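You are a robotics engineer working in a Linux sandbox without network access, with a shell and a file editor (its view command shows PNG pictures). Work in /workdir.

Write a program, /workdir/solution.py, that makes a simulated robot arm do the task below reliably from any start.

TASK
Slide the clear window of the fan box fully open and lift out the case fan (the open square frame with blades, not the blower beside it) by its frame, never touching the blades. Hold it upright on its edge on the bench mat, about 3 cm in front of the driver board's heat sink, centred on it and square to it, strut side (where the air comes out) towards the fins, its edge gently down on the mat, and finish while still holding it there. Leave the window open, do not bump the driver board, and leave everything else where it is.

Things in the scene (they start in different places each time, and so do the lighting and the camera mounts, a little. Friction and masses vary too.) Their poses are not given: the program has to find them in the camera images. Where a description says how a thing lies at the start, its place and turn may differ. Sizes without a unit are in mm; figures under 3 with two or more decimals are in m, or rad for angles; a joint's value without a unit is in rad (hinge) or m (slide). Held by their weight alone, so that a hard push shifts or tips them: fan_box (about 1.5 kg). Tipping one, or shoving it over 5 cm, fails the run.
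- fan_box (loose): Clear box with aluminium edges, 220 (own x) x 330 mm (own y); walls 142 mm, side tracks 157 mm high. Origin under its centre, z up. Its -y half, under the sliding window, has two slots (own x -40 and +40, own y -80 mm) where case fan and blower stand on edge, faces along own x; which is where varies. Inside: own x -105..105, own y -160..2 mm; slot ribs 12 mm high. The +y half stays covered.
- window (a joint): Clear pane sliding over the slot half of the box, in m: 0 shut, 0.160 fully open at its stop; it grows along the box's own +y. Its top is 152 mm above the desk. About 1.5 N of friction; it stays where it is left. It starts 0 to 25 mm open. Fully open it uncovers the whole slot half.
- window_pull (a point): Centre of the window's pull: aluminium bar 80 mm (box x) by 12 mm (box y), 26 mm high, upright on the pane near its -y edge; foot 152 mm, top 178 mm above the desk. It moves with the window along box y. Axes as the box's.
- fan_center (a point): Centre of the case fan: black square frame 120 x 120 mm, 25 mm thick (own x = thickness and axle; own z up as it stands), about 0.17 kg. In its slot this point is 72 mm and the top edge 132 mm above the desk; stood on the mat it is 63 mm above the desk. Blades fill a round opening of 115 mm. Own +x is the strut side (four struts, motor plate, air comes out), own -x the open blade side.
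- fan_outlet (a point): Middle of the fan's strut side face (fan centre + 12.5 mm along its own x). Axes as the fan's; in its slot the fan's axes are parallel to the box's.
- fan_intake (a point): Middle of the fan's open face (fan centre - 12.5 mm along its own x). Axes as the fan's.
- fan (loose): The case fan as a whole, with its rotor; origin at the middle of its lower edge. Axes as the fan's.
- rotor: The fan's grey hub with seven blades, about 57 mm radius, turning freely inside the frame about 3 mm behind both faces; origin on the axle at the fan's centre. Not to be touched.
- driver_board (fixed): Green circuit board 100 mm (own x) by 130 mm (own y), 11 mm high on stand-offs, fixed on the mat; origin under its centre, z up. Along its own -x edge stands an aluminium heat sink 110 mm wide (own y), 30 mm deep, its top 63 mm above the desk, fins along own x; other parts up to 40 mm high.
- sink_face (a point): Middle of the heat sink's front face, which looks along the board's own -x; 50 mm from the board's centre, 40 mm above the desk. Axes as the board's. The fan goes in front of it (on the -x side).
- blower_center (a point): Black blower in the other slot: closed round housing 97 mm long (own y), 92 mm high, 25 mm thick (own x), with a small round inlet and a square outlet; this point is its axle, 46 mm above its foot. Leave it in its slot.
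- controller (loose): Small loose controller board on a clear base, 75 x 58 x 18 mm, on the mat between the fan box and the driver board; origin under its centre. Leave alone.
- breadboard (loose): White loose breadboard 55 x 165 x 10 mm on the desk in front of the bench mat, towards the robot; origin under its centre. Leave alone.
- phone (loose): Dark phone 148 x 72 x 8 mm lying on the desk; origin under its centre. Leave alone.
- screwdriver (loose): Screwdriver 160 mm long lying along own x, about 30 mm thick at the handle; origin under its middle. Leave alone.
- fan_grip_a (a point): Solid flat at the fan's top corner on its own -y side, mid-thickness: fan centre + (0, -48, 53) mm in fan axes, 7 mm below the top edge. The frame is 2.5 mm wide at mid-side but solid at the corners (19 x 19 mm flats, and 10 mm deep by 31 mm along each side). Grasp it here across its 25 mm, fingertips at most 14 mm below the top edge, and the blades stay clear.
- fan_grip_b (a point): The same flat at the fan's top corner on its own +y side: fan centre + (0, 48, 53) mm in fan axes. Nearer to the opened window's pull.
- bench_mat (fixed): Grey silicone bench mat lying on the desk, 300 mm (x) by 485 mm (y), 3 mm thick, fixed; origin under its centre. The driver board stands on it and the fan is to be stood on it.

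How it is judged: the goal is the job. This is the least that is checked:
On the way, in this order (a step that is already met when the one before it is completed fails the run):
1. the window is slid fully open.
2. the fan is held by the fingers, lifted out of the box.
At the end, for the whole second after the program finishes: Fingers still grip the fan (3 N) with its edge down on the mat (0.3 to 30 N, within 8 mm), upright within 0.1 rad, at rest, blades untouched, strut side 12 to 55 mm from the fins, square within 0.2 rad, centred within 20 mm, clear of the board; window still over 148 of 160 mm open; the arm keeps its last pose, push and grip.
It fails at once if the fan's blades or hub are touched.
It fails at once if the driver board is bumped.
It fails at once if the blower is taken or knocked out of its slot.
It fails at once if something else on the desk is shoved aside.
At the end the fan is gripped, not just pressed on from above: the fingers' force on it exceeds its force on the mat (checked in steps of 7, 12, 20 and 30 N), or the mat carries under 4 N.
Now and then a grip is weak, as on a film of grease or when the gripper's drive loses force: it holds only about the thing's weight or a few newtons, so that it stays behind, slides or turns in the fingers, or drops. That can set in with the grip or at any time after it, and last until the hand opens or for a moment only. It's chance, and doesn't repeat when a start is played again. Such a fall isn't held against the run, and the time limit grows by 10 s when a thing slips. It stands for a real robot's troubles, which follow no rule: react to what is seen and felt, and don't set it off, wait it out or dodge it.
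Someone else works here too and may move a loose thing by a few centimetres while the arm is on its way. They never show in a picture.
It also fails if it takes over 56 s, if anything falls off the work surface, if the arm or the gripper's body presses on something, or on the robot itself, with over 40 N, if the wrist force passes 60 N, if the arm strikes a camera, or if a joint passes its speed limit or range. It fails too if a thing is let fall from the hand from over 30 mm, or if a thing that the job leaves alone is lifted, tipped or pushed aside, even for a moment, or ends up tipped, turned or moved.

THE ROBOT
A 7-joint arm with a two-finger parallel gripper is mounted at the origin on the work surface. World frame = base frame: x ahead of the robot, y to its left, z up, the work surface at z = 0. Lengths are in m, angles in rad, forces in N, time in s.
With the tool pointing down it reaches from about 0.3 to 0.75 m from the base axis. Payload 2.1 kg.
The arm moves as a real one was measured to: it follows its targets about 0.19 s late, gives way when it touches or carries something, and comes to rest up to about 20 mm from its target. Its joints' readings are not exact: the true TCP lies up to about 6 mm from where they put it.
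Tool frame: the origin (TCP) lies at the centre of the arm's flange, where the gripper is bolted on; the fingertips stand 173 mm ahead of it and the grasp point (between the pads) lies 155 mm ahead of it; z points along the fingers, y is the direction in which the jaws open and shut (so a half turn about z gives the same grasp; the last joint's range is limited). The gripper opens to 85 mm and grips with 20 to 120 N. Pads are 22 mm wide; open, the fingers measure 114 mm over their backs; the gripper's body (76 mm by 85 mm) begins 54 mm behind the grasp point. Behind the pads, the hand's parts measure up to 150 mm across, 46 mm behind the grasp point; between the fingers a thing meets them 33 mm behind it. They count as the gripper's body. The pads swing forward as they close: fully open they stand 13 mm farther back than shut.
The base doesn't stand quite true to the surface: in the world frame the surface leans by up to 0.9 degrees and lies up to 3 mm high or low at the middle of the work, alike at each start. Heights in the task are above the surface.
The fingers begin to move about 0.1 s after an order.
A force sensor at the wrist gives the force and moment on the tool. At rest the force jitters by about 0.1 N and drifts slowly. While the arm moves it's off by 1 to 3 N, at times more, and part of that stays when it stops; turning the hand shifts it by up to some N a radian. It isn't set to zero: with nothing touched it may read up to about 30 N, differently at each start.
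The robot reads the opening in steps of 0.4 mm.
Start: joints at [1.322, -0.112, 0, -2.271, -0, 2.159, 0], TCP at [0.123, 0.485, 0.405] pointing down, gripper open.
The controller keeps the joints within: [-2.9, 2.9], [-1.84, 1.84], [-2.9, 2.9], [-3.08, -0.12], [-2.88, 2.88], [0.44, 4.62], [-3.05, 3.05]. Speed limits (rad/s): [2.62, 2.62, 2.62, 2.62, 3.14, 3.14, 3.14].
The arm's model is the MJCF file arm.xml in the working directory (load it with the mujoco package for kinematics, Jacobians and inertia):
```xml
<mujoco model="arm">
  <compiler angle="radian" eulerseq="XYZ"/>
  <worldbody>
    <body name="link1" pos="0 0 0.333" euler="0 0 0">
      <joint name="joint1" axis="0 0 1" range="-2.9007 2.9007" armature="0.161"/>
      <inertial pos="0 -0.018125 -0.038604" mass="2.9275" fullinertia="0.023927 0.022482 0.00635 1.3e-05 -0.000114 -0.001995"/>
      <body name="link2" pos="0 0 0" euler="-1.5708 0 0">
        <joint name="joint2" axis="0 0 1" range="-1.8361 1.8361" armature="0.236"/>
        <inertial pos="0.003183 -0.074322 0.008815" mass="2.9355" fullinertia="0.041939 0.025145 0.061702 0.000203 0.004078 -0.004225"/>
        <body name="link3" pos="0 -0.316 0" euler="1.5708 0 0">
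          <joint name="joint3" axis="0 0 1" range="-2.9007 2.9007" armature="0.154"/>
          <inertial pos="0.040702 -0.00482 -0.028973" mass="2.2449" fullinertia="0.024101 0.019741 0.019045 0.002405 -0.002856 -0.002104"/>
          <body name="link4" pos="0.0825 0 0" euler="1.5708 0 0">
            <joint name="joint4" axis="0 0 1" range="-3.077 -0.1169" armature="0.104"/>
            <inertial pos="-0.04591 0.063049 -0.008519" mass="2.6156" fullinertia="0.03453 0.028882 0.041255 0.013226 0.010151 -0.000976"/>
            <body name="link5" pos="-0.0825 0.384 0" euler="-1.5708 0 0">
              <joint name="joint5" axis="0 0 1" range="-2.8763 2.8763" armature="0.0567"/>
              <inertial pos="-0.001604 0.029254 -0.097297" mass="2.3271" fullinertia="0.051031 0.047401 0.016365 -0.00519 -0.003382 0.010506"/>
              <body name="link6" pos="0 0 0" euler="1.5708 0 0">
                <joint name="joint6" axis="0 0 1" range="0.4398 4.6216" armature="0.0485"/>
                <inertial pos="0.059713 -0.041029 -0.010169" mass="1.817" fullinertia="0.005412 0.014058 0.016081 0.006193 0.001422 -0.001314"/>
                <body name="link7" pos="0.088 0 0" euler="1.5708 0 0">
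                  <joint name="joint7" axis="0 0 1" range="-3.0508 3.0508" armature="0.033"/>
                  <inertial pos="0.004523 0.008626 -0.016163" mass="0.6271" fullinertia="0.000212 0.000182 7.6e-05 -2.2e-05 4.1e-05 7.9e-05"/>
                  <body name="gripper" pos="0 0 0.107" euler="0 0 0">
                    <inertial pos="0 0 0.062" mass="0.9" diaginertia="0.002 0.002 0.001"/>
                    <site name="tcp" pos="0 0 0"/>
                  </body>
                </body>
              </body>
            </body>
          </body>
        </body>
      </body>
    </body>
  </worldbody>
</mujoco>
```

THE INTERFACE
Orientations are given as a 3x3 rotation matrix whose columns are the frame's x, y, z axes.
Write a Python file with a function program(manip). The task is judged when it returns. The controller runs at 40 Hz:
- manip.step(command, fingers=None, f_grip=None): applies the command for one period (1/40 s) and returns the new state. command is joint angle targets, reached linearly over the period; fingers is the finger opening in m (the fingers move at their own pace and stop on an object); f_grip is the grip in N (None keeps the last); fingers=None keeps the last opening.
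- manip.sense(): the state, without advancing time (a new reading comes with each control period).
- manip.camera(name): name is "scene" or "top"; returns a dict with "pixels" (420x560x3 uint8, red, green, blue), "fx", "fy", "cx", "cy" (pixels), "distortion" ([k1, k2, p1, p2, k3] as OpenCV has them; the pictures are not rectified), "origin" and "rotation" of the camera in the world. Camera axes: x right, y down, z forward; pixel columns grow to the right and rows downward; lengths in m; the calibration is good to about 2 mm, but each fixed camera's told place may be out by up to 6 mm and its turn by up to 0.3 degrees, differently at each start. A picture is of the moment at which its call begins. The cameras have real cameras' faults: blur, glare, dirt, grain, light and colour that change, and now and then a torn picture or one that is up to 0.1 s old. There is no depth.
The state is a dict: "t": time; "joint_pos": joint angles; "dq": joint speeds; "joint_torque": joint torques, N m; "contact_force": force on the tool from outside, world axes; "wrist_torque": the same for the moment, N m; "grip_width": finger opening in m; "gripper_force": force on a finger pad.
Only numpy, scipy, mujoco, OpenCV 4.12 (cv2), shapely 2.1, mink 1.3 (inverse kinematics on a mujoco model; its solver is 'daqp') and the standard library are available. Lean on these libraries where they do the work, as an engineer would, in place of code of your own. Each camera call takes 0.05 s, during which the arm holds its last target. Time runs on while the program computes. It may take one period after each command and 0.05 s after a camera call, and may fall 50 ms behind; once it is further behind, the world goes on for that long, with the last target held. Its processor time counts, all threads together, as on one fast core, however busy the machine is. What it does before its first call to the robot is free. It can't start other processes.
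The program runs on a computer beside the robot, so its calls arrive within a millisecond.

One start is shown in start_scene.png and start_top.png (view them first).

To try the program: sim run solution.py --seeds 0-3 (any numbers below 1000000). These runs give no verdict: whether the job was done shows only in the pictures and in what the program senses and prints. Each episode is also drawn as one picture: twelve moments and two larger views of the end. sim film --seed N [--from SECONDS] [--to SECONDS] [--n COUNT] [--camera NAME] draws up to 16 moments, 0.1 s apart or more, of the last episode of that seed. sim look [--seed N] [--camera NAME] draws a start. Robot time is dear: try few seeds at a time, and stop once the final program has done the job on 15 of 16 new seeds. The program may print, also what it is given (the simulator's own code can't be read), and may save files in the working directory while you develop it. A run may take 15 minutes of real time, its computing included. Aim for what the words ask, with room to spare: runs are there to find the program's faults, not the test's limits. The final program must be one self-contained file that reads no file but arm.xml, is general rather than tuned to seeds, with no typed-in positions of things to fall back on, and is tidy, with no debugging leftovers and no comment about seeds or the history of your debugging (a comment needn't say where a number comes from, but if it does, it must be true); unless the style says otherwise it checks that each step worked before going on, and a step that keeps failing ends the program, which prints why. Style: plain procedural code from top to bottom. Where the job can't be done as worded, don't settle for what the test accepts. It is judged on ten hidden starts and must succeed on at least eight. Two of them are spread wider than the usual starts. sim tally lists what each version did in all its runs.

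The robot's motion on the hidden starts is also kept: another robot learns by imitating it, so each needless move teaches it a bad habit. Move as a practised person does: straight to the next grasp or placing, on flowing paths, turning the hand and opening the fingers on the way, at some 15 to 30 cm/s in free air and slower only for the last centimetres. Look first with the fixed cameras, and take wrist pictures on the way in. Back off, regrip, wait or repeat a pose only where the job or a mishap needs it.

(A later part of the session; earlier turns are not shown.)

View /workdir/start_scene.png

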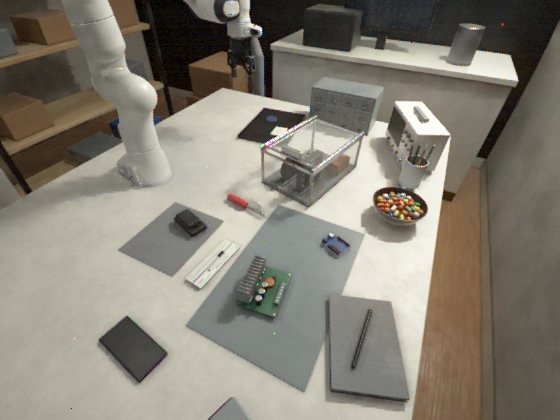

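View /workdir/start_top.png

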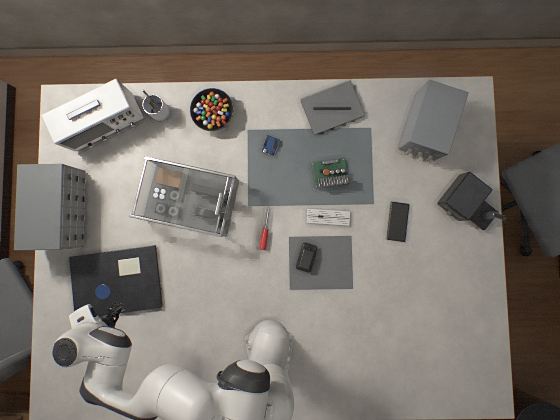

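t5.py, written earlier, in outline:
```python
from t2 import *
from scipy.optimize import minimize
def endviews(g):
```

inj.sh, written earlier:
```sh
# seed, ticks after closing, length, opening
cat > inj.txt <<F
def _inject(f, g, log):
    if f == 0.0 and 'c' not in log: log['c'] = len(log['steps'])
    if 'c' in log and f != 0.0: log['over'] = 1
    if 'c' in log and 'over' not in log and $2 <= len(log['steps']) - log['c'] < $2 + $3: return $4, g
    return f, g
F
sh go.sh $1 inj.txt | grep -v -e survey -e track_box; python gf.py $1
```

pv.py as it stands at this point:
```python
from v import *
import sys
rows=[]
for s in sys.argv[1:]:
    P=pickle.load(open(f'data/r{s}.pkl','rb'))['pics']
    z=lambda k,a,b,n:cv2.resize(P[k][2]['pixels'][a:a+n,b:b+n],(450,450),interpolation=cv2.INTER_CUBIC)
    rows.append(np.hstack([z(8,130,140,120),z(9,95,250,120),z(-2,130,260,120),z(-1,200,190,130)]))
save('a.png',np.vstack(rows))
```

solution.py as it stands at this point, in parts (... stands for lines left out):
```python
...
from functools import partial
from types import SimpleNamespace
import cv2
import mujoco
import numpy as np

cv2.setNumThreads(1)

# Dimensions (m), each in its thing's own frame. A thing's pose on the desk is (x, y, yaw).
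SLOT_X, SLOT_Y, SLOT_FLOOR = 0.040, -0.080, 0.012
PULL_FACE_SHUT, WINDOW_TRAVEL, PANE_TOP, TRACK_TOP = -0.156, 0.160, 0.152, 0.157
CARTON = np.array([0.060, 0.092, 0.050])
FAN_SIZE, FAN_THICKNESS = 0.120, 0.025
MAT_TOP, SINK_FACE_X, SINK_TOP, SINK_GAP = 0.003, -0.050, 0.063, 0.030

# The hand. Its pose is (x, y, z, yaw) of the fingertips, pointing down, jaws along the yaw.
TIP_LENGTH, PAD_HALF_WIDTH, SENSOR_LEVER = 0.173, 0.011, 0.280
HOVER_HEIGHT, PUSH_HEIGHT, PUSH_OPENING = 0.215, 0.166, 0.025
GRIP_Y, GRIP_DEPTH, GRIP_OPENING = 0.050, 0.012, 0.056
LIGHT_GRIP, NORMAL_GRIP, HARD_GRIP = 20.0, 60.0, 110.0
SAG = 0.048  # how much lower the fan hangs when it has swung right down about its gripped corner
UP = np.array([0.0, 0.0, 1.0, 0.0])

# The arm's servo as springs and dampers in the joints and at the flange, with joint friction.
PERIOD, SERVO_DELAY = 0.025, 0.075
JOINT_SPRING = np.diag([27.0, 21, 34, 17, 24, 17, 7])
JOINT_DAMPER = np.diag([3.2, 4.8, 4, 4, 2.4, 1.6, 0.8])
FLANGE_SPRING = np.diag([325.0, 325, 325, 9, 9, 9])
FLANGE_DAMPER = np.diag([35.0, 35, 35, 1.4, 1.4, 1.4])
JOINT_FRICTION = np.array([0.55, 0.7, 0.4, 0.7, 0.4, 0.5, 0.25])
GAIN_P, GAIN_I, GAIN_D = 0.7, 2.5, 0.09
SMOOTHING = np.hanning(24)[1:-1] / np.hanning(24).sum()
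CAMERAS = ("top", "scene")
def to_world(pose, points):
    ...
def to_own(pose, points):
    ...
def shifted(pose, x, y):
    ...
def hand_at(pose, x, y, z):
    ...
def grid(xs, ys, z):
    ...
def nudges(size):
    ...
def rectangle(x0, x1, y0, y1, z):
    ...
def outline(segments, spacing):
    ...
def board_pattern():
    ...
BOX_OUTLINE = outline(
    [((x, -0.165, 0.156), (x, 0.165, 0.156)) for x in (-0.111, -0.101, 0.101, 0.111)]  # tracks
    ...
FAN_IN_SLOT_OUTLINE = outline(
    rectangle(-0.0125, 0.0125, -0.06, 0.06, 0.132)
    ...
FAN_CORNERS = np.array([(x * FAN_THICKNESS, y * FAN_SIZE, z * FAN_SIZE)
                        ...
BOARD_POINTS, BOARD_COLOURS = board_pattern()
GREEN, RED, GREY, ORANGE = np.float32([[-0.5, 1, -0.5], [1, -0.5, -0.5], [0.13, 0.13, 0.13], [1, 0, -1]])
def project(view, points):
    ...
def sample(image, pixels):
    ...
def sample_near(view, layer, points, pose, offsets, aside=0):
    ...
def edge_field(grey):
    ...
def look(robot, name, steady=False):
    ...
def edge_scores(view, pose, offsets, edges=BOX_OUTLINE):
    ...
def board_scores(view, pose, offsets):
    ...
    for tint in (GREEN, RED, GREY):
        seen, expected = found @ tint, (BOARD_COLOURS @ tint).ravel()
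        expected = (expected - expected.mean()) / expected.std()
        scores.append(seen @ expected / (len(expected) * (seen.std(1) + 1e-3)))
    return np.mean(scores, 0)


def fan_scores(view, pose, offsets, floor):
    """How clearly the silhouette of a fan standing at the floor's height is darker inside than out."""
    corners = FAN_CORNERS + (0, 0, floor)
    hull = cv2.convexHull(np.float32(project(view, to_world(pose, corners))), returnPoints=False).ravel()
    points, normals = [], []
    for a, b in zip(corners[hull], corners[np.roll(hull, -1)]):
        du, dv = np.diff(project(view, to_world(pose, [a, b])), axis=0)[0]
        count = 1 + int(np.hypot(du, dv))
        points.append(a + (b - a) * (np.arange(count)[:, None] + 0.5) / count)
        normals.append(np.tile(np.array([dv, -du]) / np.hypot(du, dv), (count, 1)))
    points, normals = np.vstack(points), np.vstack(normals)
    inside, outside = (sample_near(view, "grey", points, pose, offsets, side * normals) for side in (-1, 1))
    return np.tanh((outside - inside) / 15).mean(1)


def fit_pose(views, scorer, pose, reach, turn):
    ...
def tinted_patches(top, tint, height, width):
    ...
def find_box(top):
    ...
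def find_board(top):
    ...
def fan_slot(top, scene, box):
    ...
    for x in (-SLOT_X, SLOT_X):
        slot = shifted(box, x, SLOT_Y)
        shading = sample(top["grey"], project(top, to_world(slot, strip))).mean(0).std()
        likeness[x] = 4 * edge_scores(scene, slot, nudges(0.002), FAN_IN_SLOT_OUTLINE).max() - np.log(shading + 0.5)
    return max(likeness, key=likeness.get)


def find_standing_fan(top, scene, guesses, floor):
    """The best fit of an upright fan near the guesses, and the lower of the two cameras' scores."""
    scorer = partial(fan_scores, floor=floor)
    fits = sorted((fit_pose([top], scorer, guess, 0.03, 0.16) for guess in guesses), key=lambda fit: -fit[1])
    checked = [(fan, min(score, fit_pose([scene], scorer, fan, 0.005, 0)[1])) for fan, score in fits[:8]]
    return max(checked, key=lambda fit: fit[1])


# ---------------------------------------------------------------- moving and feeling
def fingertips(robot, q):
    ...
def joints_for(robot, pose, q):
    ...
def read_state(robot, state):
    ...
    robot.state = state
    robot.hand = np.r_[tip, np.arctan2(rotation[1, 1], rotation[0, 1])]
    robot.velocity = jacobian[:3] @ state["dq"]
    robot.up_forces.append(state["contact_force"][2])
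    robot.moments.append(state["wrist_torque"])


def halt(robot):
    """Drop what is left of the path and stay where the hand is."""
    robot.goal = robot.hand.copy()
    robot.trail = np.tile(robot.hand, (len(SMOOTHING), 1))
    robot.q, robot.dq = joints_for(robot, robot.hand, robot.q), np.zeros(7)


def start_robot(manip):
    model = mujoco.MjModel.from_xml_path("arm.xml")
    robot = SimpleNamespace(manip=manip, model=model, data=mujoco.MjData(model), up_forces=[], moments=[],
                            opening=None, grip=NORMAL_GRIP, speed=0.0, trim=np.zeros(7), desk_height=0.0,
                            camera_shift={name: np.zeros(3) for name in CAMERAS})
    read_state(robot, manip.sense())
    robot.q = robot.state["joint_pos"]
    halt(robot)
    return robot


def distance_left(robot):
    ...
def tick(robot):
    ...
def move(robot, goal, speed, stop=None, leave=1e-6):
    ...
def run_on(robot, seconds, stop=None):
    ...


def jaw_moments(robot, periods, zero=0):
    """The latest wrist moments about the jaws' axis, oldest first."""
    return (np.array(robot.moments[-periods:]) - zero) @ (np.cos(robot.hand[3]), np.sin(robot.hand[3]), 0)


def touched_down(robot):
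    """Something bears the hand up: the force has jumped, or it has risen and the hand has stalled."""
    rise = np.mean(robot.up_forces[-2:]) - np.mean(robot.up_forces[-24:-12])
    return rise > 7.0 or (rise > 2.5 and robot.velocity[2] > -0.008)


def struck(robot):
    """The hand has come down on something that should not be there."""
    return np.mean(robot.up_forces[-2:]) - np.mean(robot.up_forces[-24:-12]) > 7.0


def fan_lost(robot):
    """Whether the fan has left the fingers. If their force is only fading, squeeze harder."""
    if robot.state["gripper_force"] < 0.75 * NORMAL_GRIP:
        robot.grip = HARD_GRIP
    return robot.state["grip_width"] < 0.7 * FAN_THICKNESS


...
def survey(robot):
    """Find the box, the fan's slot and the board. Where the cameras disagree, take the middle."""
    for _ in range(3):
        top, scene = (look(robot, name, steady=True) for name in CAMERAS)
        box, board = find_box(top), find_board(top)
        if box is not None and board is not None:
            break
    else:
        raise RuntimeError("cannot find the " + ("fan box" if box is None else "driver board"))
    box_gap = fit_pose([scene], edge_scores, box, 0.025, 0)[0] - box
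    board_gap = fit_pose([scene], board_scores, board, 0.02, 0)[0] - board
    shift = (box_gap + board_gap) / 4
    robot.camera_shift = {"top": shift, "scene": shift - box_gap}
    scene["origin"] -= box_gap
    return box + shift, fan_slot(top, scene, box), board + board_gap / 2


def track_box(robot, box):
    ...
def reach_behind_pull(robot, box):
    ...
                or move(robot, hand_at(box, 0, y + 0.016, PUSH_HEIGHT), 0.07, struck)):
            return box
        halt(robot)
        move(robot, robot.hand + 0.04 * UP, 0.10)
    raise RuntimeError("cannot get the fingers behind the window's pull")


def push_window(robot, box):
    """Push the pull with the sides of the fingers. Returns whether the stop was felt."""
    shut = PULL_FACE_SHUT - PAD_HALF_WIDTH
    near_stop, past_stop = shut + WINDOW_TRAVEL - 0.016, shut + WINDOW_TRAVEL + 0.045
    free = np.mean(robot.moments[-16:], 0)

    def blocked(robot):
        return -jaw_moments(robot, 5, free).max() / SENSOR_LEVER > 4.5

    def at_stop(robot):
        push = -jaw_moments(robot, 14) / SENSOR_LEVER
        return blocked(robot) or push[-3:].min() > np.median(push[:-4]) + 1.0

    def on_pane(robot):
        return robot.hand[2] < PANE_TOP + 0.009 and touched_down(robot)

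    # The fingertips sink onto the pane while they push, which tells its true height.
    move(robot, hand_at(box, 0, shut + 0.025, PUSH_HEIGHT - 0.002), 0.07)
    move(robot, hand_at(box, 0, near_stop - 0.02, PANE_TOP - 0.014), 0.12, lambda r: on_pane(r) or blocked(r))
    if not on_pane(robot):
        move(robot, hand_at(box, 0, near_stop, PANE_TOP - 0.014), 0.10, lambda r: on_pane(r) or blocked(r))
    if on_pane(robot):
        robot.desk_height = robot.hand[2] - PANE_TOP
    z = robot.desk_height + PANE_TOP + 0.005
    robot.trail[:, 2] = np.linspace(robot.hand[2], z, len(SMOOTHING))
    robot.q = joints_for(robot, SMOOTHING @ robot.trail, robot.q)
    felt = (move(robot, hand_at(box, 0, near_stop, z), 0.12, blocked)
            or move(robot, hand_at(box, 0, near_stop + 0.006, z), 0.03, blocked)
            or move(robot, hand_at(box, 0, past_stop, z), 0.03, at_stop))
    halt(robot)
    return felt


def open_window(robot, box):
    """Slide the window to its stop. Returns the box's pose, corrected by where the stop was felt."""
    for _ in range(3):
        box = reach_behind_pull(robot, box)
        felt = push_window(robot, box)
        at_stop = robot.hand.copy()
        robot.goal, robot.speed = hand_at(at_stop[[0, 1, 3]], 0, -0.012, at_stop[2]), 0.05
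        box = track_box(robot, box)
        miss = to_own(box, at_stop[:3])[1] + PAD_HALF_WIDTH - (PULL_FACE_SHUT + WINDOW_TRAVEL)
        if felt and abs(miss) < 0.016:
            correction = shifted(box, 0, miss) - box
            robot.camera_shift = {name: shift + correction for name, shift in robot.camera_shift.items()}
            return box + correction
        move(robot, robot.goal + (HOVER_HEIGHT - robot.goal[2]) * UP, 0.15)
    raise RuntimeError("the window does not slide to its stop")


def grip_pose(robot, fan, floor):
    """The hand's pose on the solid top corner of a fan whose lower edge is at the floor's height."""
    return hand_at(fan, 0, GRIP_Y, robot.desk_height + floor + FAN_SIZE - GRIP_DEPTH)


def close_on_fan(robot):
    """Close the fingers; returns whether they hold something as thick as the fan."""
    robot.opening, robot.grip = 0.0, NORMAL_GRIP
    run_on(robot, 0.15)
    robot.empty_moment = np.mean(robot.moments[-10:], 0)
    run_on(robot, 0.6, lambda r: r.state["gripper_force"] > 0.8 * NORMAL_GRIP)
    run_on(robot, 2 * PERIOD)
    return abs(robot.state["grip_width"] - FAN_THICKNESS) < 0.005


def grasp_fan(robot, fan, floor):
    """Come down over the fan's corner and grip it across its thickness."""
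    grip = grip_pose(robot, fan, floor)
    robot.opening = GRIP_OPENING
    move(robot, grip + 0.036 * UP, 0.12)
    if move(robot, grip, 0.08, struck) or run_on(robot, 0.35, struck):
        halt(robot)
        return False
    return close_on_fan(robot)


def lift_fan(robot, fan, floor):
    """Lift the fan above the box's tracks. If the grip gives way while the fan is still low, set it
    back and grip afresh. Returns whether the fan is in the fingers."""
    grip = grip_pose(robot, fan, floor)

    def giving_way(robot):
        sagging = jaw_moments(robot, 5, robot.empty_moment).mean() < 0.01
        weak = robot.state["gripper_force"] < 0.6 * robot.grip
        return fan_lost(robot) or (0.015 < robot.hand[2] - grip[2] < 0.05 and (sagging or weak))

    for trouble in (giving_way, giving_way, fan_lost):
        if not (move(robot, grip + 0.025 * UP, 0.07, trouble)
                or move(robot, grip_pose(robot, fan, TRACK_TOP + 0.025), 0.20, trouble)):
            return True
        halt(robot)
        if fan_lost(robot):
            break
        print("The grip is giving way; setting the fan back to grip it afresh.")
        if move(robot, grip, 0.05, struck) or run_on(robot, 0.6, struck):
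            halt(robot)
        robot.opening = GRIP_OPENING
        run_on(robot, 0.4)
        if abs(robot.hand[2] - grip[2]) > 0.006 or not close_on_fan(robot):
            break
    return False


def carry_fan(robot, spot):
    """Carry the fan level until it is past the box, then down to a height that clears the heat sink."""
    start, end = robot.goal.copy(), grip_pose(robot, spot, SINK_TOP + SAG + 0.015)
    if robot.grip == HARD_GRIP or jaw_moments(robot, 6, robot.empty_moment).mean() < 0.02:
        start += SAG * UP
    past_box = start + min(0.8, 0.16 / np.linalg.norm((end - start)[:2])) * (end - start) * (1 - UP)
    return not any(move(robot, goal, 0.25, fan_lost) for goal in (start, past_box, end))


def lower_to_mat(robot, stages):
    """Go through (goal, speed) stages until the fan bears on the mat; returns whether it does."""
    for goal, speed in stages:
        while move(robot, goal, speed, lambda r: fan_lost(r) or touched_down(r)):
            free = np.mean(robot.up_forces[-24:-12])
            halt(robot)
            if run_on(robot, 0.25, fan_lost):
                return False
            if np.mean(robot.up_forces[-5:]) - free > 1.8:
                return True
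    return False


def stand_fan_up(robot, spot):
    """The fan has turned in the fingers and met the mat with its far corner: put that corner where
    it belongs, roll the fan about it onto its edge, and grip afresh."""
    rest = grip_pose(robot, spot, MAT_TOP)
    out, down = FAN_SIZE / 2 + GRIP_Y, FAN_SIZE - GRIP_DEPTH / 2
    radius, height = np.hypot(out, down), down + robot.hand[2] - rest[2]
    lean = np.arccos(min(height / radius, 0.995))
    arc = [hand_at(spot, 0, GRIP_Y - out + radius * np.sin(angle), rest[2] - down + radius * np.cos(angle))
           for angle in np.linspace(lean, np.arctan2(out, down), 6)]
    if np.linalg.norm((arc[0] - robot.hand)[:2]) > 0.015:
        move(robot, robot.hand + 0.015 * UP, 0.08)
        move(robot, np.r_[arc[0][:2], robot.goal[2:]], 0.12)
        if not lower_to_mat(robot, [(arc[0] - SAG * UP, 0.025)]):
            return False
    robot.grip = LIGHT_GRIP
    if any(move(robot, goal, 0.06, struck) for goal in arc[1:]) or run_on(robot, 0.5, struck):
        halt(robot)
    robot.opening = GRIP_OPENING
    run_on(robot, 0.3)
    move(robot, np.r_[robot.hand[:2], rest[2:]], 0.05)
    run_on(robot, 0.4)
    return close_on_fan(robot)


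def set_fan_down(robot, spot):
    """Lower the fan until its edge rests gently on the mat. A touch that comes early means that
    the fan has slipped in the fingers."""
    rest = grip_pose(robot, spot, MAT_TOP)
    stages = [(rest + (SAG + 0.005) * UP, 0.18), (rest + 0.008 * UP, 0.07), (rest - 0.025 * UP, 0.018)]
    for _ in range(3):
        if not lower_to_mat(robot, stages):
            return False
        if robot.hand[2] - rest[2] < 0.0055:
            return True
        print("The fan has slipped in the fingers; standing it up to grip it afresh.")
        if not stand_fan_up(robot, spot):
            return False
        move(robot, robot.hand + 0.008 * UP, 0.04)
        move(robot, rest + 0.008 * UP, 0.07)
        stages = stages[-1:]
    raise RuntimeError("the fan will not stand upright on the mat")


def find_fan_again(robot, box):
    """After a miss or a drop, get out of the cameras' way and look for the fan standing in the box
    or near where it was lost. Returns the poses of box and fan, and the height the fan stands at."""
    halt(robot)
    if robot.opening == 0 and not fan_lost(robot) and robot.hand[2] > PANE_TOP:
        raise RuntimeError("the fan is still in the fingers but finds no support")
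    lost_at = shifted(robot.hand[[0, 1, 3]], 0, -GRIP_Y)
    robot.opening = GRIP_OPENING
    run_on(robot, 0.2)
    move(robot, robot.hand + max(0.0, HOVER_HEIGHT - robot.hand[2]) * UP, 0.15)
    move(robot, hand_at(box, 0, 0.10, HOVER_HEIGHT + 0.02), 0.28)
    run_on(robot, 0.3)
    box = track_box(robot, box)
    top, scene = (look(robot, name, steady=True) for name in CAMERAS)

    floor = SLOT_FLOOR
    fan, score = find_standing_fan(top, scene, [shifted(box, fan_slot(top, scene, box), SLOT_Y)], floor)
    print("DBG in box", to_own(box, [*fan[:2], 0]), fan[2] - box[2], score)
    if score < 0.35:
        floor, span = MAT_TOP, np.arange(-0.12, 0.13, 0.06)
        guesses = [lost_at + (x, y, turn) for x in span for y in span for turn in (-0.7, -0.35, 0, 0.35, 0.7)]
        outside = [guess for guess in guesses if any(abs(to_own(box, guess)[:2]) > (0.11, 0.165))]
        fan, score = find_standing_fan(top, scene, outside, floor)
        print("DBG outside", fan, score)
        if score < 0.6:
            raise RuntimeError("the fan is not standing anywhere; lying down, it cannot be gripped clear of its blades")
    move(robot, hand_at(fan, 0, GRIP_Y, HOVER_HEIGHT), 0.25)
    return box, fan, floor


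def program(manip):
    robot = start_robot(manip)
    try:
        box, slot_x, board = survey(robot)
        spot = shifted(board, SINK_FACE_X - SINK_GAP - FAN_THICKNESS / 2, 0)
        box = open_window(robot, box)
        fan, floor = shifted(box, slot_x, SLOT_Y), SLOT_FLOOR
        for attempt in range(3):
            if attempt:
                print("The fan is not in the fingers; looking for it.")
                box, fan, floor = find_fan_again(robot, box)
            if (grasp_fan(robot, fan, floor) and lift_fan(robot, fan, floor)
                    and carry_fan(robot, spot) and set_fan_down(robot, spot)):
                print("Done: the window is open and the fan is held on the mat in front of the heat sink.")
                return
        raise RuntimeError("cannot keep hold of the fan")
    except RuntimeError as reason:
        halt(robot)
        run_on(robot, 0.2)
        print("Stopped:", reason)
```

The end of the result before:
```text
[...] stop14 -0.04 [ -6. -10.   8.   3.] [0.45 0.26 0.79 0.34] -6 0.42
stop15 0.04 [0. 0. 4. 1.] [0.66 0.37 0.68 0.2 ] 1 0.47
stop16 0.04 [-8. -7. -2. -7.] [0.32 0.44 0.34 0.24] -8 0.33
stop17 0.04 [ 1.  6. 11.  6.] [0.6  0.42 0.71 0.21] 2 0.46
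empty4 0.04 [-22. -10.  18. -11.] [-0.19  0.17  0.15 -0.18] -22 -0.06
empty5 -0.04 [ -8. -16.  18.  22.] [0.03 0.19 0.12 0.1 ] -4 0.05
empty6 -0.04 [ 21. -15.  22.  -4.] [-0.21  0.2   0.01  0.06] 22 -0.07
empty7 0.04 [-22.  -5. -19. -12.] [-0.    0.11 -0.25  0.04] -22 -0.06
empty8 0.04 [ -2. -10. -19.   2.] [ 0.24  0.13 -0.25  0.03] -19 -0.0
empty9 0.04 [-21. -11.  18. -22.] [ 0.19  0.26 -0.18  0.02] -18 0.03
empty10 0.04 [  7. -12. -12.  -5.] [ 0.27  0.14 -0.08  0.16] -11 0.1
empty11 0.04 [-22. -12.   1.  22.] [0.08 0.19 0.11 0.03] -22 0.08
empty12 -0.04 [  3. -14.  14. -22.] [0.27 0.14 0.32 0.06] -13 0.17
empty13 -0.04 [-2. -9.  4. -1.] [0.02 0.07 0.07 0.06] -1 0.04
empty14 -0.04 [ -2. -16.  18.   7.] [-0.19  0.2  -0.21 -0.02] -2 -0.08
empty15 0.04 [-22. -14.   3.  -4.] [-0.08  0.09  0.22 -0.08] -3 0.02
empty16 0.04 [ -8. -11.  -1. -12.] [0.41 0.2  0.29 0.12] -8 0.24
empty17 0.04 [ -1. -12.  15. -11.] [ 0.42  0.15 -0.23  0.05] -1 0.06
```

```bash
cd /workdir; cat > t8.py <<'E'
from t5 import *
END=outline([((-.011,y,.132),(.011,y,.132)) for y in(-.06,.06)],.002)
ys=np.arange(-.022,.0225,.001);ims=[]
def step(v,slot,o):
    i,u=(sample_near(v,'grey',grid(np.linspace(-.008,.008,5),[y],.132).reshape(-1,3),slot,o) for y in(.057,.063))
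    return np.tanh((u-i)/10).mean(1)
for s in range(0,20):
    g=pickle.load(open(f'data/r{s}.pkl','rb'));P=g['pics'];V=[look(fake({'top':[P[8][2]],'scene':[P[9][2]]}),n) for n in CAMERAS];V0=startviews(g)
    b=find_box(V0[0]);gap=fit_pose(V0[1:],edge_scores,b,.025,0)[0]-b;V[1]['origin']-=gap;V0[1]['origin']-=gap
    sx=fan_slot(*V0,b);slot=shifted(b,sx,SLOT_Y);o=[shifted(slot,0,y)-slot for y in ys]
    f=lambda V:[step(V[0],slot,o),fan_scores(V[1],slot,o,.012),edge_scores(V[1],slot,o,FAN_IN_SLOT_OUTLINE)]
    A=np.array(f(V0)+f(V));m=np.array([.5,1,2,.0,1,2])@A;y=ys[m.argmax()]
    print(s,sx,(ys[A.argmax(1)]*1000).round(),A.max(1).round(2),round(y*1000),round(1000*ys[(np.array([.5,1,2])@A[:3]).argmax()]))
    t=[]
    for v in(V0[0],V[0]):
        im=sample(v['grey'],project(v,to_world(slot,grid(np.arange(.03,-.03,-.0005),np.arange(.1,-.1,-.0005),.132))));lo,hi=np.percentile(im[:,40:300],[1,85]);im=np.dstack([np.clip((im-lo)/(hi-lo)*180,0,255)]*3).astype(np.uint8)
        for e in(-.06,.06):u=int((.1-y-e)/.0005);im[:25,u]=im[-25:,u]=(255,0,0)
        t.append(im)
    cv2.putText(t[0],str(s),(180,20),0,.7,(255,255,0),2);ims.append(np.vstack(t))
save('a.png',np.vstack([np.hstack(ims[i:i+4]) for i in range(0,20,4)]))
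E
python t8.py
```

View /workdir/a.png

```text
0 0.04 [ 1. -3.  7.  0.  5.  3.] [ 0.98 -0.19  0.28  1.    0.05  0.32] 1 0
1 -0.04 [ -1.  -5.  -2. -19.  -1.  -4.] [0.87 0.61 0.18 0.98 0.67 0.42] -1 -1
2 -0.04 [-2.  2.  7. 14.  4.  3.] [0.91 0.55 0.01 1.   0.72 0.37] 0 0
3 -0.04 [ -6.   2.  14. -10.   5.   3.] [ 0.98  0.77 -0.01  1.    0.93  0.4 ] -3 -3
4 0.04 [ 2.  7.  7.  5. 15.  3.] [0.9  0.57 0.04 0.97 0.58 0.2 ] 2 2
5 -0.04 [-2. -4. -5. 21. -1. -5.] [0.95 0.56 0.15 1.   0.72 0.39] -3 -2
6 -0.04 [22.  4.  5.  0.  5. -1.] [ 0.96  0.6  -0.05  0.94  0.74  0.36] 0 0
7 0.04 [2. 8. 9. 5. 9. 7.] [0.75 0.46 0.19 0.99 0.68 0.25] 2 2
8 0.04 [ -2.  -9. -11.  -2.  -3.  -9.] [0.86 0.43 0.23 1.   0.56 0.36] -6 -6
9 0.04 [ 22. -11. -11.  22. -12. -11.] [0.97 0.6  0.24 1.   0.7  0.33] -13 -13
10 0.04 [22.  2.  4. -1.  4.  3.] [0.73 0.21 0.16 1.   0.3  0.23] -1 -2
11 0.04 [ 3.  0. 20.  6.  3.  2.] [0.98 0.49 0.13 0.9  0.5  0.15] 3 3
12 0.04 [22.  9.  2.  6.  8.  1.] [0.96 0.61 0.1  0.99 0.65 0.19] 5 6
13 -0.04 [ 4.  4.  1. 21.  2. -1.] [0.72 0.7  0.12 1.   0.83 0.41] 2 3
14 -0.04 [-2.  2.  3. -8.  8.  3.] [0.97 0.76 0.19 1.   0.79 0.34] -1 -1
15 0.04 [-1.  1. -3.  2.  4.  1.] [0.88 0.57 0.07 0.98 0.68 0.2 ] -1 -1
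16 0.04 [-6. -3. -8. -7. -2. -7.] [0.86 0.32 0.13 0.98 0.34 0.24] -6 -6
17 0.04 [22.  8.  3.  4. 11.  6.] [0.86 0.48 0.18 1.   0.71 0.21] 3 3
18 -0.04 [-2. -1. -3.  9.  1. -1.] [0.94 0.62 0.24 0.97 0.69 0.48] -2 -2
19 0.04 [-1. -1. 22. -1.  1. -3.] [0.69 0.45 0.2  1.   0.43 0.26] -1 -1
```

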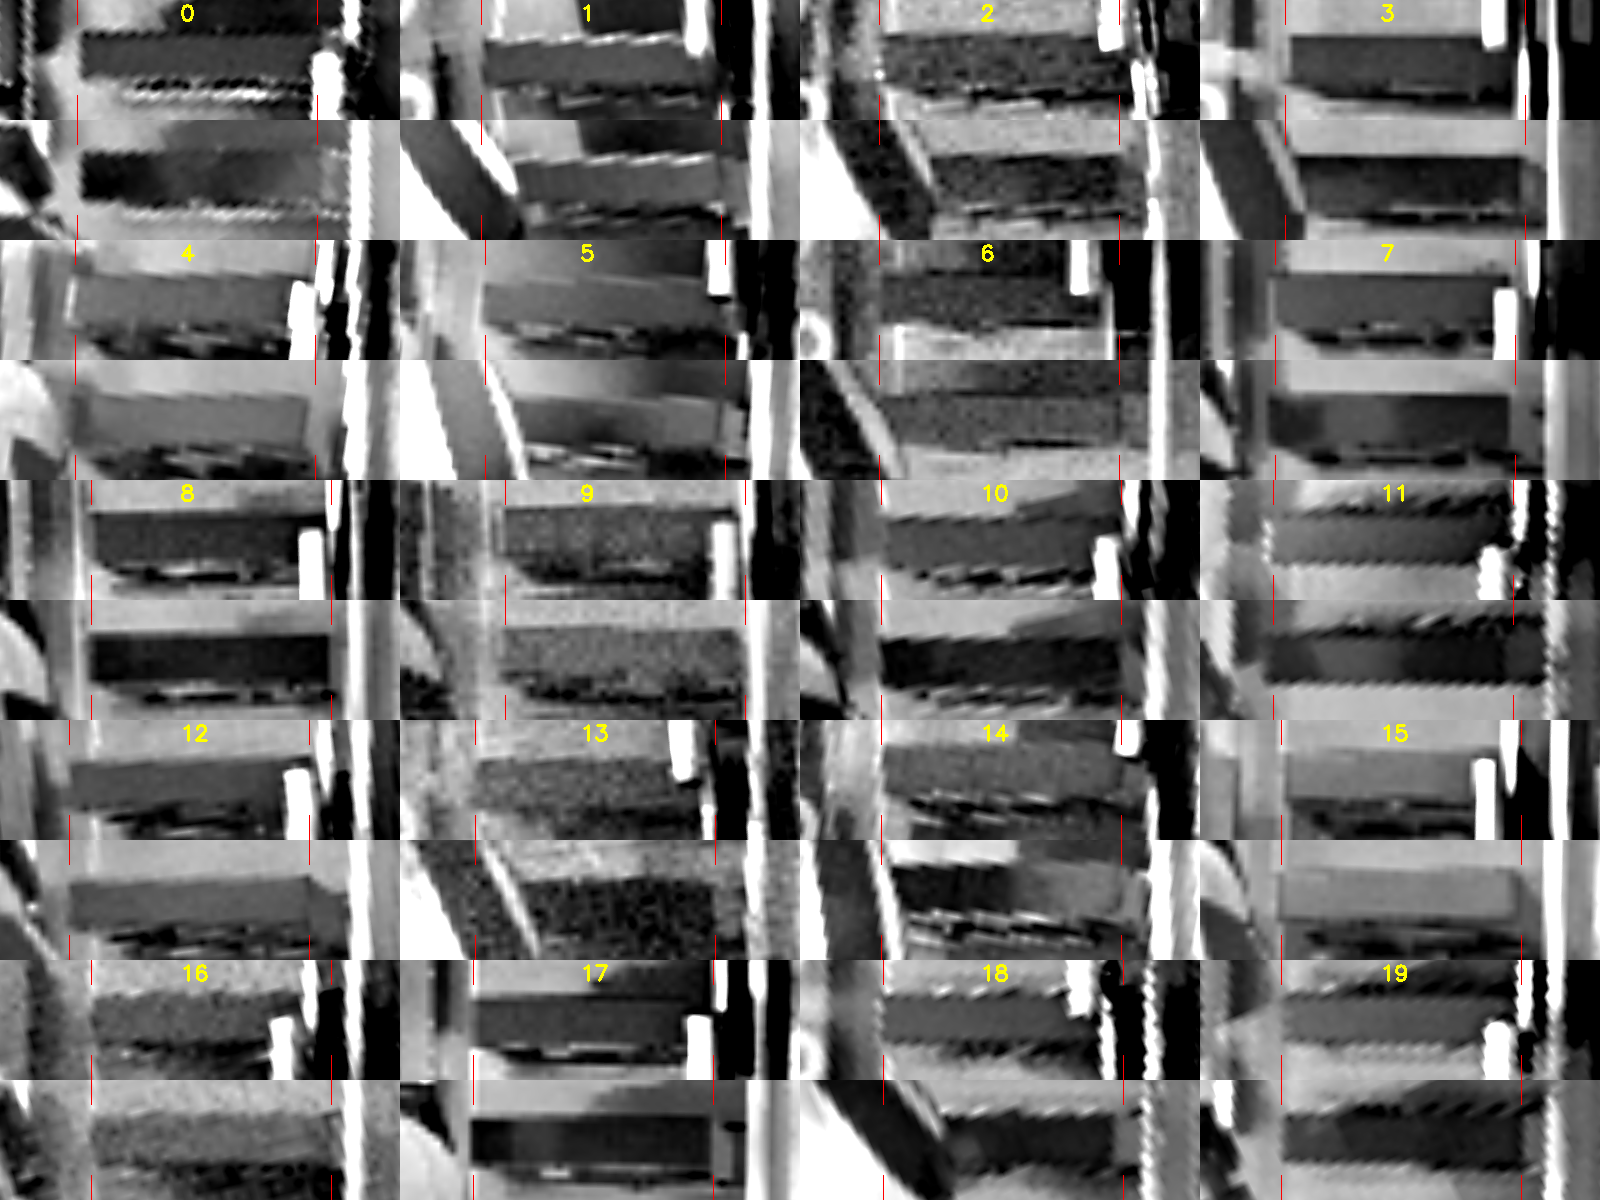

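```bash
cd /workdir; python - <<'E'
s=open('solution.py').read()
def rep(a,b):
    global s
    assert s.count(a)==1,a
    s=s.replace(a,b)
def block(a,b,t):
    global s
    i=s.index(a);j=s.index(b,i) if b else len(s);s=s[:i]+t+s[j:]
rep('PULL_FACE_SHUT, WINDOW_TRAVEL, PANE_TOP, TRACK_TOP = -0.156, 0.160, 0.152, 0.157','PULL_FACE_SHUT, WINDOW_TRAVEL, TRACK_TOP = -0.156, 0.160, 0.157')
rep('0.215, 0.166, 0.025','0.215, 0.163, 0.025')
rep('''def fan_scores(view, pose, offsets, floor):
    """How clearly the silhouette of a fan standing at the floor's height is darker inside than out."""
    corners = FAN_CORNERS + (0, 0, floor)
''','''def fan_scores(view, pose, offsets, corners):
    """How clearly the silhouette of a fan with these corners is darker inside than out."""
''')
rep('''def find_standing_fan(top, scene, guesses, floor):
    """The best fit of an upright fan near the guesses, and the lower of the two cameras' scores."""
    scorer = partial(fan_scores, floor=floor)
''','''def find_fan_in_box(top, scene, box, sideways, along):
    """The fan's (x, y) in the box, searched for this far from the middle of its slot, and its score."""
    slot_x = fan_slot(top, scene, box)
    slot = shifted(box, slot_x, SLOT_Y)
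    places = grid(np.arange(-sideways, sideways + 0.001, 0.002), np.arange(-along, along, 0.001), 0).reshape(-1, 3)
    offsets = to_world((0, 0, box[2]), places)
    across = np.linspace(-0.008, 0.008, 5)
    inside, beyond = (sample_near(top, "grey", grid(across, [y], SLOT_FLOOR + FAN_SIZE)[:, 0], slot, offsets)
                      for y in (0.056, 0.062))
    scores = (0.5 * np.tanh((beyond - inside) / 12).mean(1)
              + fan_scores(scene, slot, offsets, FAN_CORNERS + (0, 0, SLOT_FLOOR))
              + 2 * edge_scores(scene, slot, offsets, FAN_IN_SLOT_OUTLINE))
    return places[scores.argmax(), :2] + (slot_x, SLOT_Y), scores.max()


def find_fan_on_desk(top, scene, guesses):
    """The best fit of an upright fan near the guesses, and the lower of the two cameras' scores."""
    scorer = partial(fan_scores, corners=FAN_CORNERS + (0, 0, MAT_TOP))
''')
rep('''def halt(robot):
    """Drop what is left of the path and stay where the hand is."""
    robot.goal = robot.hand.copy()
    robot.trail = np.tile(robot.hand, (len(SMOOTHING), 1))
    robot.q, robot.dq = joints_for(robot, robot.hand, robot.q), np.zeros(7)''','''def halt(robot, coast=0.0):
    """Drop what is left of the path and stay where the hand is, or gets to in `coast` seconds."""
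    robot.goal = robot.hand + np.r_[coast * robot.velocity, 0]
    robot.trail = np.tile(robot.goal, (len(SMOOTHING), 1))
    robot.q, robot.dq = joints_for(robot, robot.goal, robot.q), np.zeros(7)''')
rep('desk_height=0.0','grip_y=GRIP_Y')
block('def touched_down','def fan_lost','''def force_before(robot):
    """The upward wrist force about half a second ago."""
    return np.mean(robot.up_forces[-24:-12])


def force_rise(robot, periods=2):
    return np.mean(robot.up_forces[-periods:]) - force_before(robot)


def struck(robot):
    """The hand has come down hard on something."""
    return force_rise(robot) > 7.0


def stalled(robot):
    """Something bears the hand up and keeps it from sinking."""
    return struck(robot) or (force_rise(robot) > 2.5 and robot.velocity[2] > -0.008)


def unloaded(robot):
    """Something has taken the fan's weight, which is all that a weak grip lets the wrist feel."""
    return stalled(robot) or force_rise(robot, 4) > 1.4


''')
rep('"""Find the box, the fan\'s slot and the board.','"""Find the box, the fan\'s place in it, and the board.')
rep('return box + shift, fan_slot(top, scene, box), board','return box + shift, find_fan_in_box(top, scene, box, 0, 0.015)[0], board')
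block('def push_window','def open_window','''def push_window(robot, box):
    """Push the pull with the sides of the fingers. Returns whether the stop was felt."""
    shut = PULL_FACE_SHUT - PAD_HALF_WIDTH
    free = np.mean(robot.moments[-16:], 0)

    def blocked(robot):
        return -jaw_moments(robot, 5, free).max() / SENSOR_LEVER > 4.5

    def at_stop(robot):
        push = -jaw_moments(robot, 14) / SENSOR_LEVER
        return blocked(robot) or push[-3:].min() > np.median(push[:-4]) + 1.0

    felt = (move(robot, hand_at(box, 0, shut + 0.025, PUSH_HEIGHT), 0.07)
            or move(robot, hand_at(box, 0, shut + WINDOW_TRAVEL - 0.016, PUSH_HEIGHT), 0.15, blocked)
            or move(robot, hand_at(box, 0, shut + WINDOW_TRAVEL + 0.040, PUSH_HEIGHT), 0.03, at_stop))
    halt(robot)
    return felt


''')
block('def grip_pose',None,'''def grip_pose(robot, fan, floor):
    """The hand's pose on the solid top corner of a fan whose lower edge is at the floor's height."""
    return hand_at(fan, 0, robot.grip_y, floor + FAN_SIZE - GRIP_DEPTH)


def choose_corner(robot, place):
    """Take the corner next to the open window, unless the fan stands too close to its edge."""
    robot.grip_y = GRIP_Y if place[1] < SLOT_Y + 0.0075 else -GRIP_Y


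def close_on_fan(robot):
    """Close the fingers; returns whether they hold something as thick as the fan."""
    robot.opening, robot.grip = 0.0, NORMAL_GRIP
    run_on(robot, 0.15)
    robot.empty_moment = np.mean(robot.moments[-10:], 0)
    run_on(robot, 0.6, lambda r: r.state["gripper_force"] > 0.8 * NORMAL_GRIP)
    run_on(robot, 2 * PERIOD)
    return abs(robot.state["grip_width"] - FAN_THICKNESS) < 0.005


def grasp_fan(robot, fan, floor):
    """Come down over the fan's corner and grip it across its thickness."""
    grip = grip_pose(robot, fan, floor)
    robot.opening = GRIP_OPENING
    if move(robot, grip + 0.038 * UP, 0.14, struck) or move(robot, grip, 0.08, struck) or run_on(robot, 0.35, struck):
        return False
    return close_on_fan(robot)


def lift_fan(robot, fan, floor):
    """Lift the fan above the box's tracks; returns whether it came along. If the grip gives way
    while the fan is still low, set it back."""
    grip = grip_pose(robot, fan, floor)

    def giving_way(robot):
        sagging = np.sign(robot.grip_y) * jaw_moments(robot, 5, robot.empty_moment).mean() < 0.01
        weak = robot.state["gripper_force"] < 0.6 * robot.grip
        return fan_lost(robot) or (0.012 < robot.hand[2] - grip[2] < 0.045 and (sagging or weak))

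    if not (move(robot, grip + 0.026 * UP, 0.06, giving_way)
            or move(robot, grip_pose(robot, fan, TRACK_TOP + 0.025), 0.22, giving_way)):
        return True
    halt(robot, coast=0.1)
    move(robot, grip, 0.04, lambda r: fan_lost(r) or struck(r))
    return False


def carry_fan(robot, spot):
    """Carry the fan level until it is past the box, over the heat sink, and down in front of it."""
    start, end = robot.goal.copy(), grip_pose(robot, spot, SINK_TOP + SAG + 0.015)
    if robot.grip == HARD_GRIP:
        start += SAG * UP
    past_box = start + min(0.8, 0.16 / np.linalg.norm((end - start)[:2])) * (end - start) * (1 - UP)
    path = [(start, 0.25), (past_box, 0.25), (end, 0.25), (grip_pose(robot, spot, MAT_TOP + SAG + 0.005), 0.16)]
    return not any(move(robot, goal, speed, fan_lost) for goal, speed in path)


def swung_corners(robot, swing):
    """The fan's corners, from the fingertips, when it has swung down by this angle between the pads."""
    pivot = np.array([0, robot.grip_y, FAN_SIZE - GRIP_DEPTH / 2])
    rotation = cv2.Rodrigues(np.array([np.sign(robot.grip_y) * swing, 0, 0]))[0]
    return (FAN_CORNERS - pivot) @ rotation.T + (0, 0, GRIP_DEPTH / 2)


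def see_swing(robot):
    """The angle by which the fan has swung down in the fingers, from its silhouette."""
    hand, scene = robot.hand, look(robot, "scene")

    def score(swing):
        corners = swung_corners(robot, swing) + (0, 0, hand[2])
        return fit_pose([scene], partial(fan_scores, corners=corners), hand[[0, 1, 3]], 0.015, 0)[1]

    return max(np.arange(0, 0.9, 0.2), key=score)


def lower_to_mat(robot, spot, slipped):
    """Lower the fan until the mat bears it; returns whether it does. A fan that has slipped may
    meet the mat early and be held only weakly."""
    rest = grip_pose(robot, spot, MAT_TOP)
    touched, load = (unloaded, 0.9) if slipped else (stalled, 1.8)
    for height, speed in ((0.008, 0.025 if slipped else 0.07), (-0.014, 0.018)):
        while move(robot, rest + height * UP, speed, lambda r: fan_lost(r) or touched(r)):
            free = force_before(robot)
            halt(robot)
            if run_on(robot, 0.25, fan_lost):
                return False
            if np.mean(robot.up_forces[-5:]) - free > load:
                return True
    halt(robot)
    return False


def roll_onto_edge(robot, spot):
    """Roll a fan that stands on its far corner about that corner, until its edge is down."""
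    out, down = FAN_SIZE / 2 + GRIP_Y, FAN_SIZE - GRIP_DEPTH / 2
    radius, rest = np.hypot(out, down), grip_pose(robot, spot, MAT_TOP)
    lean = np.arccos(min((down + robot.hand[2] - rest[2]) / radius, 0.995))
    arc = [hand_at(robot.hand[[0, 1, 3]], 0, np.sign(robot.grip_y) * radius * (np.sin(angle) - np.sin(lean)),
                   rest[2] - down + radius * np.cos(angle)) for angle in np.linspace(lean, np.arctan2(out, down), 6)]
    robot.grip = LIGHT_GRIP
    if any(move(robot, goal, 0.06, struck) for goal in arc[1:]) or run_on(robot, 0.5, struck):
        halt(robot)


def grip_afresh(robot, spot):
    """Let go of the fan standing on the mat, grip it again, and bring it just over the spot."""
    rest = grip_pose(robot, spot, MAT_TOP)
    robot.opening = GRIP_OPENING
    run_on(robot, 0.3)
    move(robot, np.r_[robot.hand[:2], rest[2:]], 0.05)
    run_on(robot, 0.4)
    if not close_on_fan(robot):
        return False
    move(robot, robot.hand + 0.008 * UP, 0.04)
    move(robot, rest + 0.012 * UP, 0.07)
    return True


def set_fan_down(robot, spot):
    """Rest the fan's edge gently on the mat. If the fan has slipped in the fingers, which shows in
    the picture or in the height at which it touches, stand it up and grip it afresh first."""
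    swing, landing = see_swing(robot), spot
    if swing:
        lowest = min(swung_corners(robot, swing), key=lambda corner: corner[2])
        landing = shifted(spot, 0, -np.sign(robot.grip_y) * (FAN_SIZE / 2 + GRIP_Y) - lowest[1])
        move(robot, grip_pose(robot, landing, MAT_TOP + SAG + 0.005), 0.12)
        run_on(robot, 0.5)
    for attempt in range(3):
        borne = lower_to_mat(robot, spot if attempt else landing, slipped=swing > 0 and not attempt)
        height = robot.hand[2] - grip_pose(robot, spot, MAT_TOP)[2]
        if fan_lost(robot):
            return False
        if borne and abs(height) < 0.0055 and (attempt or not swing):
            return True
        print("The fan has slipped in the fingers; standing it up to grip it afresh.")
        if height > 0:
            roll_onto_edge(robot, spot)
        if not grip_afresh(robot, spot):
            return False
    raise RuntimeError("the fan will not stand upright on the mat")


def find_fan_again(robot, box):
    """After a miss or a slip, let go, get out of the cameras' way and look for the fan standing in
    the box or near where it was lost. Returns the poses of box and fan, and the height it stands at."""
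    halt(robot)
    lost_at = shifted(robot.hand[[0, 1, 3]], 0, -robot.grip_y)
    robot.opening = GRIP_OPENING
    run_on(robot, 0.3)
    move(robot, robot.hand + max(0.0, HOVER_HEIGHT - robot.hand[2]) * UP, 0.15)
    move(robot, hand_at(box, 0, 0.08, HOVER_HEIGHT), 0.28)
    run_on(robot, 0.2)
    box = track_box(robot, box)
    top, scene = (look(robot, name, steady=True) for name in CAMERAS)

    place, score = find_fan_in_box(top, scene, box, 0.010, 0.024)
    print("DBG in box", place, score)
    if score > 0.9:
        choose_corner(robot, place)
        fan, floor = shifted(box, *place), SLOT_FLOOR
    else:
        span = np.arange(-0.12, 0.13, 0.06)
        guesses = [lost_at + (x, y, turn) for x in span for y in span for turn in (-0.7, -0.35, 0, 0.35, 0.7)]
        outside = [guess for guess in guesses if any(abs(to_own(box, guess)[:2]) > (0.11, 0.165))]
        (fan, score), floor = find_fan_on_desk(top, scene, outside), MAT_TOP
        print("DBG outside", fan, score)
        if score < 0.5:
            raise RuntimeError("the fan is not standing anywhere; lying down, it cannot be gripped clear of its blades")
    move(robot, hand_at(fan, 0, robot.grip_y, HOVER_HEIGHT), 0.25)
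    return box, fan, floor


def program(manip):
    robot = start_robot(manip)
    try:
        box, place, board = survey(robot)
        spot = shifted(board, SINK_FACE_X - SINK_GAP - FAN_THICKNESS / 2, 0)
        box = open_window(robot, box)
        choose_corner(robot, place)
        fan, floor = shifted(box, *place), SLOT_FLOOR
        for attempt in range(4):
            if attempt:
                print("No firm hold on the fan; looking for it again.")
                box, fan, floor = find_fan_again(robot, box)
            if (grasp_fan(robot, fan, floor) and lift_fan(robot, fan, floor)
                    and carry_fan(robot, spot) and set_fan_down(robot, spot)):
                print("Done: the window is open and the fan is held on the mat in front of the heat sink.")
                return
        raise RuntimeError("cannot keep hold of the fan")
    except RuntimeError as reason:
        halt(robot)
        run_on(robot, 0.2)
        print("Stopped:", reason)
''')
open('solution.py','w').write(s)
w=open('wrap.txt').read()
w=w.replace("'miss %.1f desk %.1f' % (1e3*to_own(a[0], r)[1], 1e3*R.desk_height)","'miss %.1f' % (1e3*to_own(a[0], r)[1])").replace('-R.desk_height','')+"_tr('see_swing', lambda R, a, r: '')\n"
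open('wrap.txt','w').write(w)
E
cat > t9.py <<'E'
from t5 import *
for s in sys.argv[1:]:
    g=pickle.load(open(f'data/r{s}.pkl','rb'));V=endviews(g);V0=startviews(g);b=find_box(V0[0])+g['shift']['top']
    for v,n in zip(V+V0,CAMERAS*2):v['origin']+=g['shift'][n]
    tip,M=g['steps'][-1]['tip'];h=np.r_[tip[:2],np.arctan2(M[1,1],M[0,1])];r=SimpleNamespace(grip_y=.05);t=time.time()
    sc=[fit_pose(V[1:],partial(fan_scores,corners=swung_corners(r,a)+(0,0,tip[2])),h,.015,0)[1] for a in np.arange(0,.9,.2)];t=time.time()-t
    print(s,'start',find_fan_in_box(*V0,b,.01,.024),'empty %.2f'%find_fan_in_box(*V,b,.01,.024)[1],np.array(sc),round(t,3))
E
OMP_NUM_THREADS=1 python t9.py $(seq 4 18); sh inj.sh 19 16 200 0.0255;  sh inj.sh 20 95 12 0.0251
```

```text
4 start (array([ 0.042, -0.077]), np.float32(1.1254816)) empty 0.43 [0.805 0.706 0.559 0.501 0.46 ] 0.018
5 start (array([-0.042, -0.08 ]), np.float32(1.3399203)) empty 0.50 [0.841 0.665 0.479 0.373 0.293] 0.021
6 start (array([-0.038, -0.079]), np.float32(0.8410306)) empty 0.46 [0.623 0.499 0.484 0.409 0.254] 0.02
7 start (array([ 0.042, -0.077]), np.float32(1.1346979)) empty 0.64 [0.835 0.738 0.586 0.468 0.403] 0.02
8 start (array([ 0.04 , -0.085]), np.float32(1.2228914)) empty 0.59 [0.683 0.522 0.358 0.394 0.25 ] 0.025
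9 start (array([ 0.038, -0.085]), np.float32(1.5611937)) empty 0.62 [0.877 0.703 0.449 0.351 0.25 ] 0.027
10 start (array([ 0.04 , -0.081]), np.float32(0.64996314)) empty 0.74 [0.825 0.639 0.438 0.369 0.361] 0.023
11 start (array([ 0.04 , -0.076]), np.float32(1.161387)) empty 0.86 [0.876 0.707 0.525 0.448 0.392] 0.021
12 start (array([ 0.04 , -0.073]), np.float32(1.1437659)) empty 0.91 [0.854 0.736 0.612 0.491 0.464] 0.02
13 start (array([-0.04 , -0.077]), np.float32(1.2591739)) empty 0.88 [0.897 0.649 0.482 0.379 0.298] 0.028
14 start (array([-0.04 , -0.081]), np.float32(1.5870384)) empty 0.50 [0.847 0.675 0.451 0.395 0.101] 0.019
15 start (array([ 0.04, -0.08]), np.float32(1.1215171)) empty 0.38 [0.774 0.54  0.389 0.323 0.272] 0.026
16 start (array([ 0.04 , -0.085]), np.float32(0.95443714)) empty 0.95 [0.796 0.62  0.428 0.304 0.253] 0.021
17 start (array([ 0.04 , -0.076]), np.float32(1.1636918)) empty 0.70 [0.827 0.678 0.565 0.437 0.37 ] 0.018
18 start (array([-0.04 , -0.081]), np.float32(1.538709)) empty 0.43 [0.774 0.625 0.504 0.468 0.391] 0.02
seed 19: ran (18.27 s, 0.14 s of it while the program computed)
  peaks (forces smoothed over 0.04 s; joint_speed as a share of its limit): {'wrist_N': 9.88, 'joint_speed': 0.38}
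  printed:
     5.17 open_window [ 0.5642  0.3395 -0.4316] miss -0.0
     7.87 lift_fan False moment 0.007 w 25.3
    No firm hold on the fan; looking for it again.
    DBG in box [ 0.038 -0.057] 1.5988145
    13.34 lift_fan True moment -0.563 w 21.5
    15.62 see_swing 0.0 
    Traceback (most recent call last):
      File "/workdir/dev.py", line 720, in program
        _program(SimpleNamespace(step=step, camera=camera, sense=manip.sense))
        ~~~~~~~~^^^^^^^^^^^^^^^^^^^^^^^^^^^^^^^^^^^^^^^^^^^^^^^^^^^^^^^^^^^^^^
      File "/workdir/dev.py", line 695, in program
        and carry_fan(robot, spot) and set_fan_down(robot, spot)):
                                       ~~~~~~~~~~~~^^^^^^^^^^^^^
      File "/workdir/dev.py", line 638, in set_fan_down
        borne = lower_to_mat(robot, spot if attempt else landing, slipped=swing > 0 and not attempt)
    TypeError: _tr.<locals>.g() got an unexpected keyword argument 'slipped'
    
seed 19 drawn, picture: /workdir/pics/film_47_19.png
1 run
19 6.67:23.2/59 6.84:25.0/11 6.87:25.3/3 7.89:25.3/12 7.92:25.3/1 7.99:27.8/0 8.02:31.3/0 8.04:35.2/0 8.07:38.7/0 8.09:42.6/0 8.12:46.1/0 8.14:50.0/0 8.17:53.5/0 8.19:55.6/0 8.22:56.0/0 11.94:53.5/0 11.97:50.0/0 11.99:46.5/0 12.02:42.9/0 12.04:39.1/0 12.07:35.2/0 12.09:31.7/0
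seed 20: ran (20.55 s, 0.53 s of it while the program computed)
  peaks (forces smoothed over 0.04 s; joint_speed as a share of its limit): {'wrist_N': 6.66, 'joint_speed': 0.32}
  printed:
     5.95 open_window [ 0.6046  0.2758 -0.2391] miss 7.1
     8.62 lift_fan True moment 0.073 w 21.5
    No firm hold on the fan; looking for it again.
    DBG in box [-0.032 -0.082] 0.53867227
    DBG outside [ 0.5418 -0.0194 -0.1775] 0.7441014
    16.55 lift_fan True moment 0.065 w 23.2
    17.90 see_swing 0.0 
    Traceback (most recent call last):
      File "/workdir/dev.py", line 720, in program
        _program(SimpleNamespace(step=step, camera=camera, sense=manip.sense))
        ~~~~~~~~^^^^^^^^^^^^^^^^^^^^^^^^^^^^^^^^^^^^^^^^^^^^^^^^^^^^^^^^^^^^^^
      File "/workdir/dev.py", line 695, in program
        and carry_fan(robot, spot) and set_fan_down(robot, spot)):
                                       ~~~~~~~~~~~~^^^^^^^^^^^^^
      File "/workdir/dev.py", line 638, in set_fan_down
        borne = lower_to_mat(robot, spot if attempt else landing, slipped=swing > 0 and not attempt)
    TypeError: _tr.<locals>.g() got an unexpected keyword argument 'slipped'
    
seed 20 drawn, picture: /workdir/pics/film_48_20.png
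1 run
20 7.45:23.2/60 7.72:23.9/39 7.78:23.9/34 8.03:22.9/66 8.05:21.5/110 9.60:23.9/36 9.62:25.0/5 9.68:25.0/0 9.90:22.5/0 9.93:19.0/0 9.95:15.5/0 9.97:11.6/0 10.00:8.1/0 10.03:4.2/0 10.05:1.1/0 10.07:3.5/0 10.10:7.0/0 10.12:10.6/0 10.15:14.4/0 10.18:18.0/0 10.20:21.8/0 10.22:25.7/0
```

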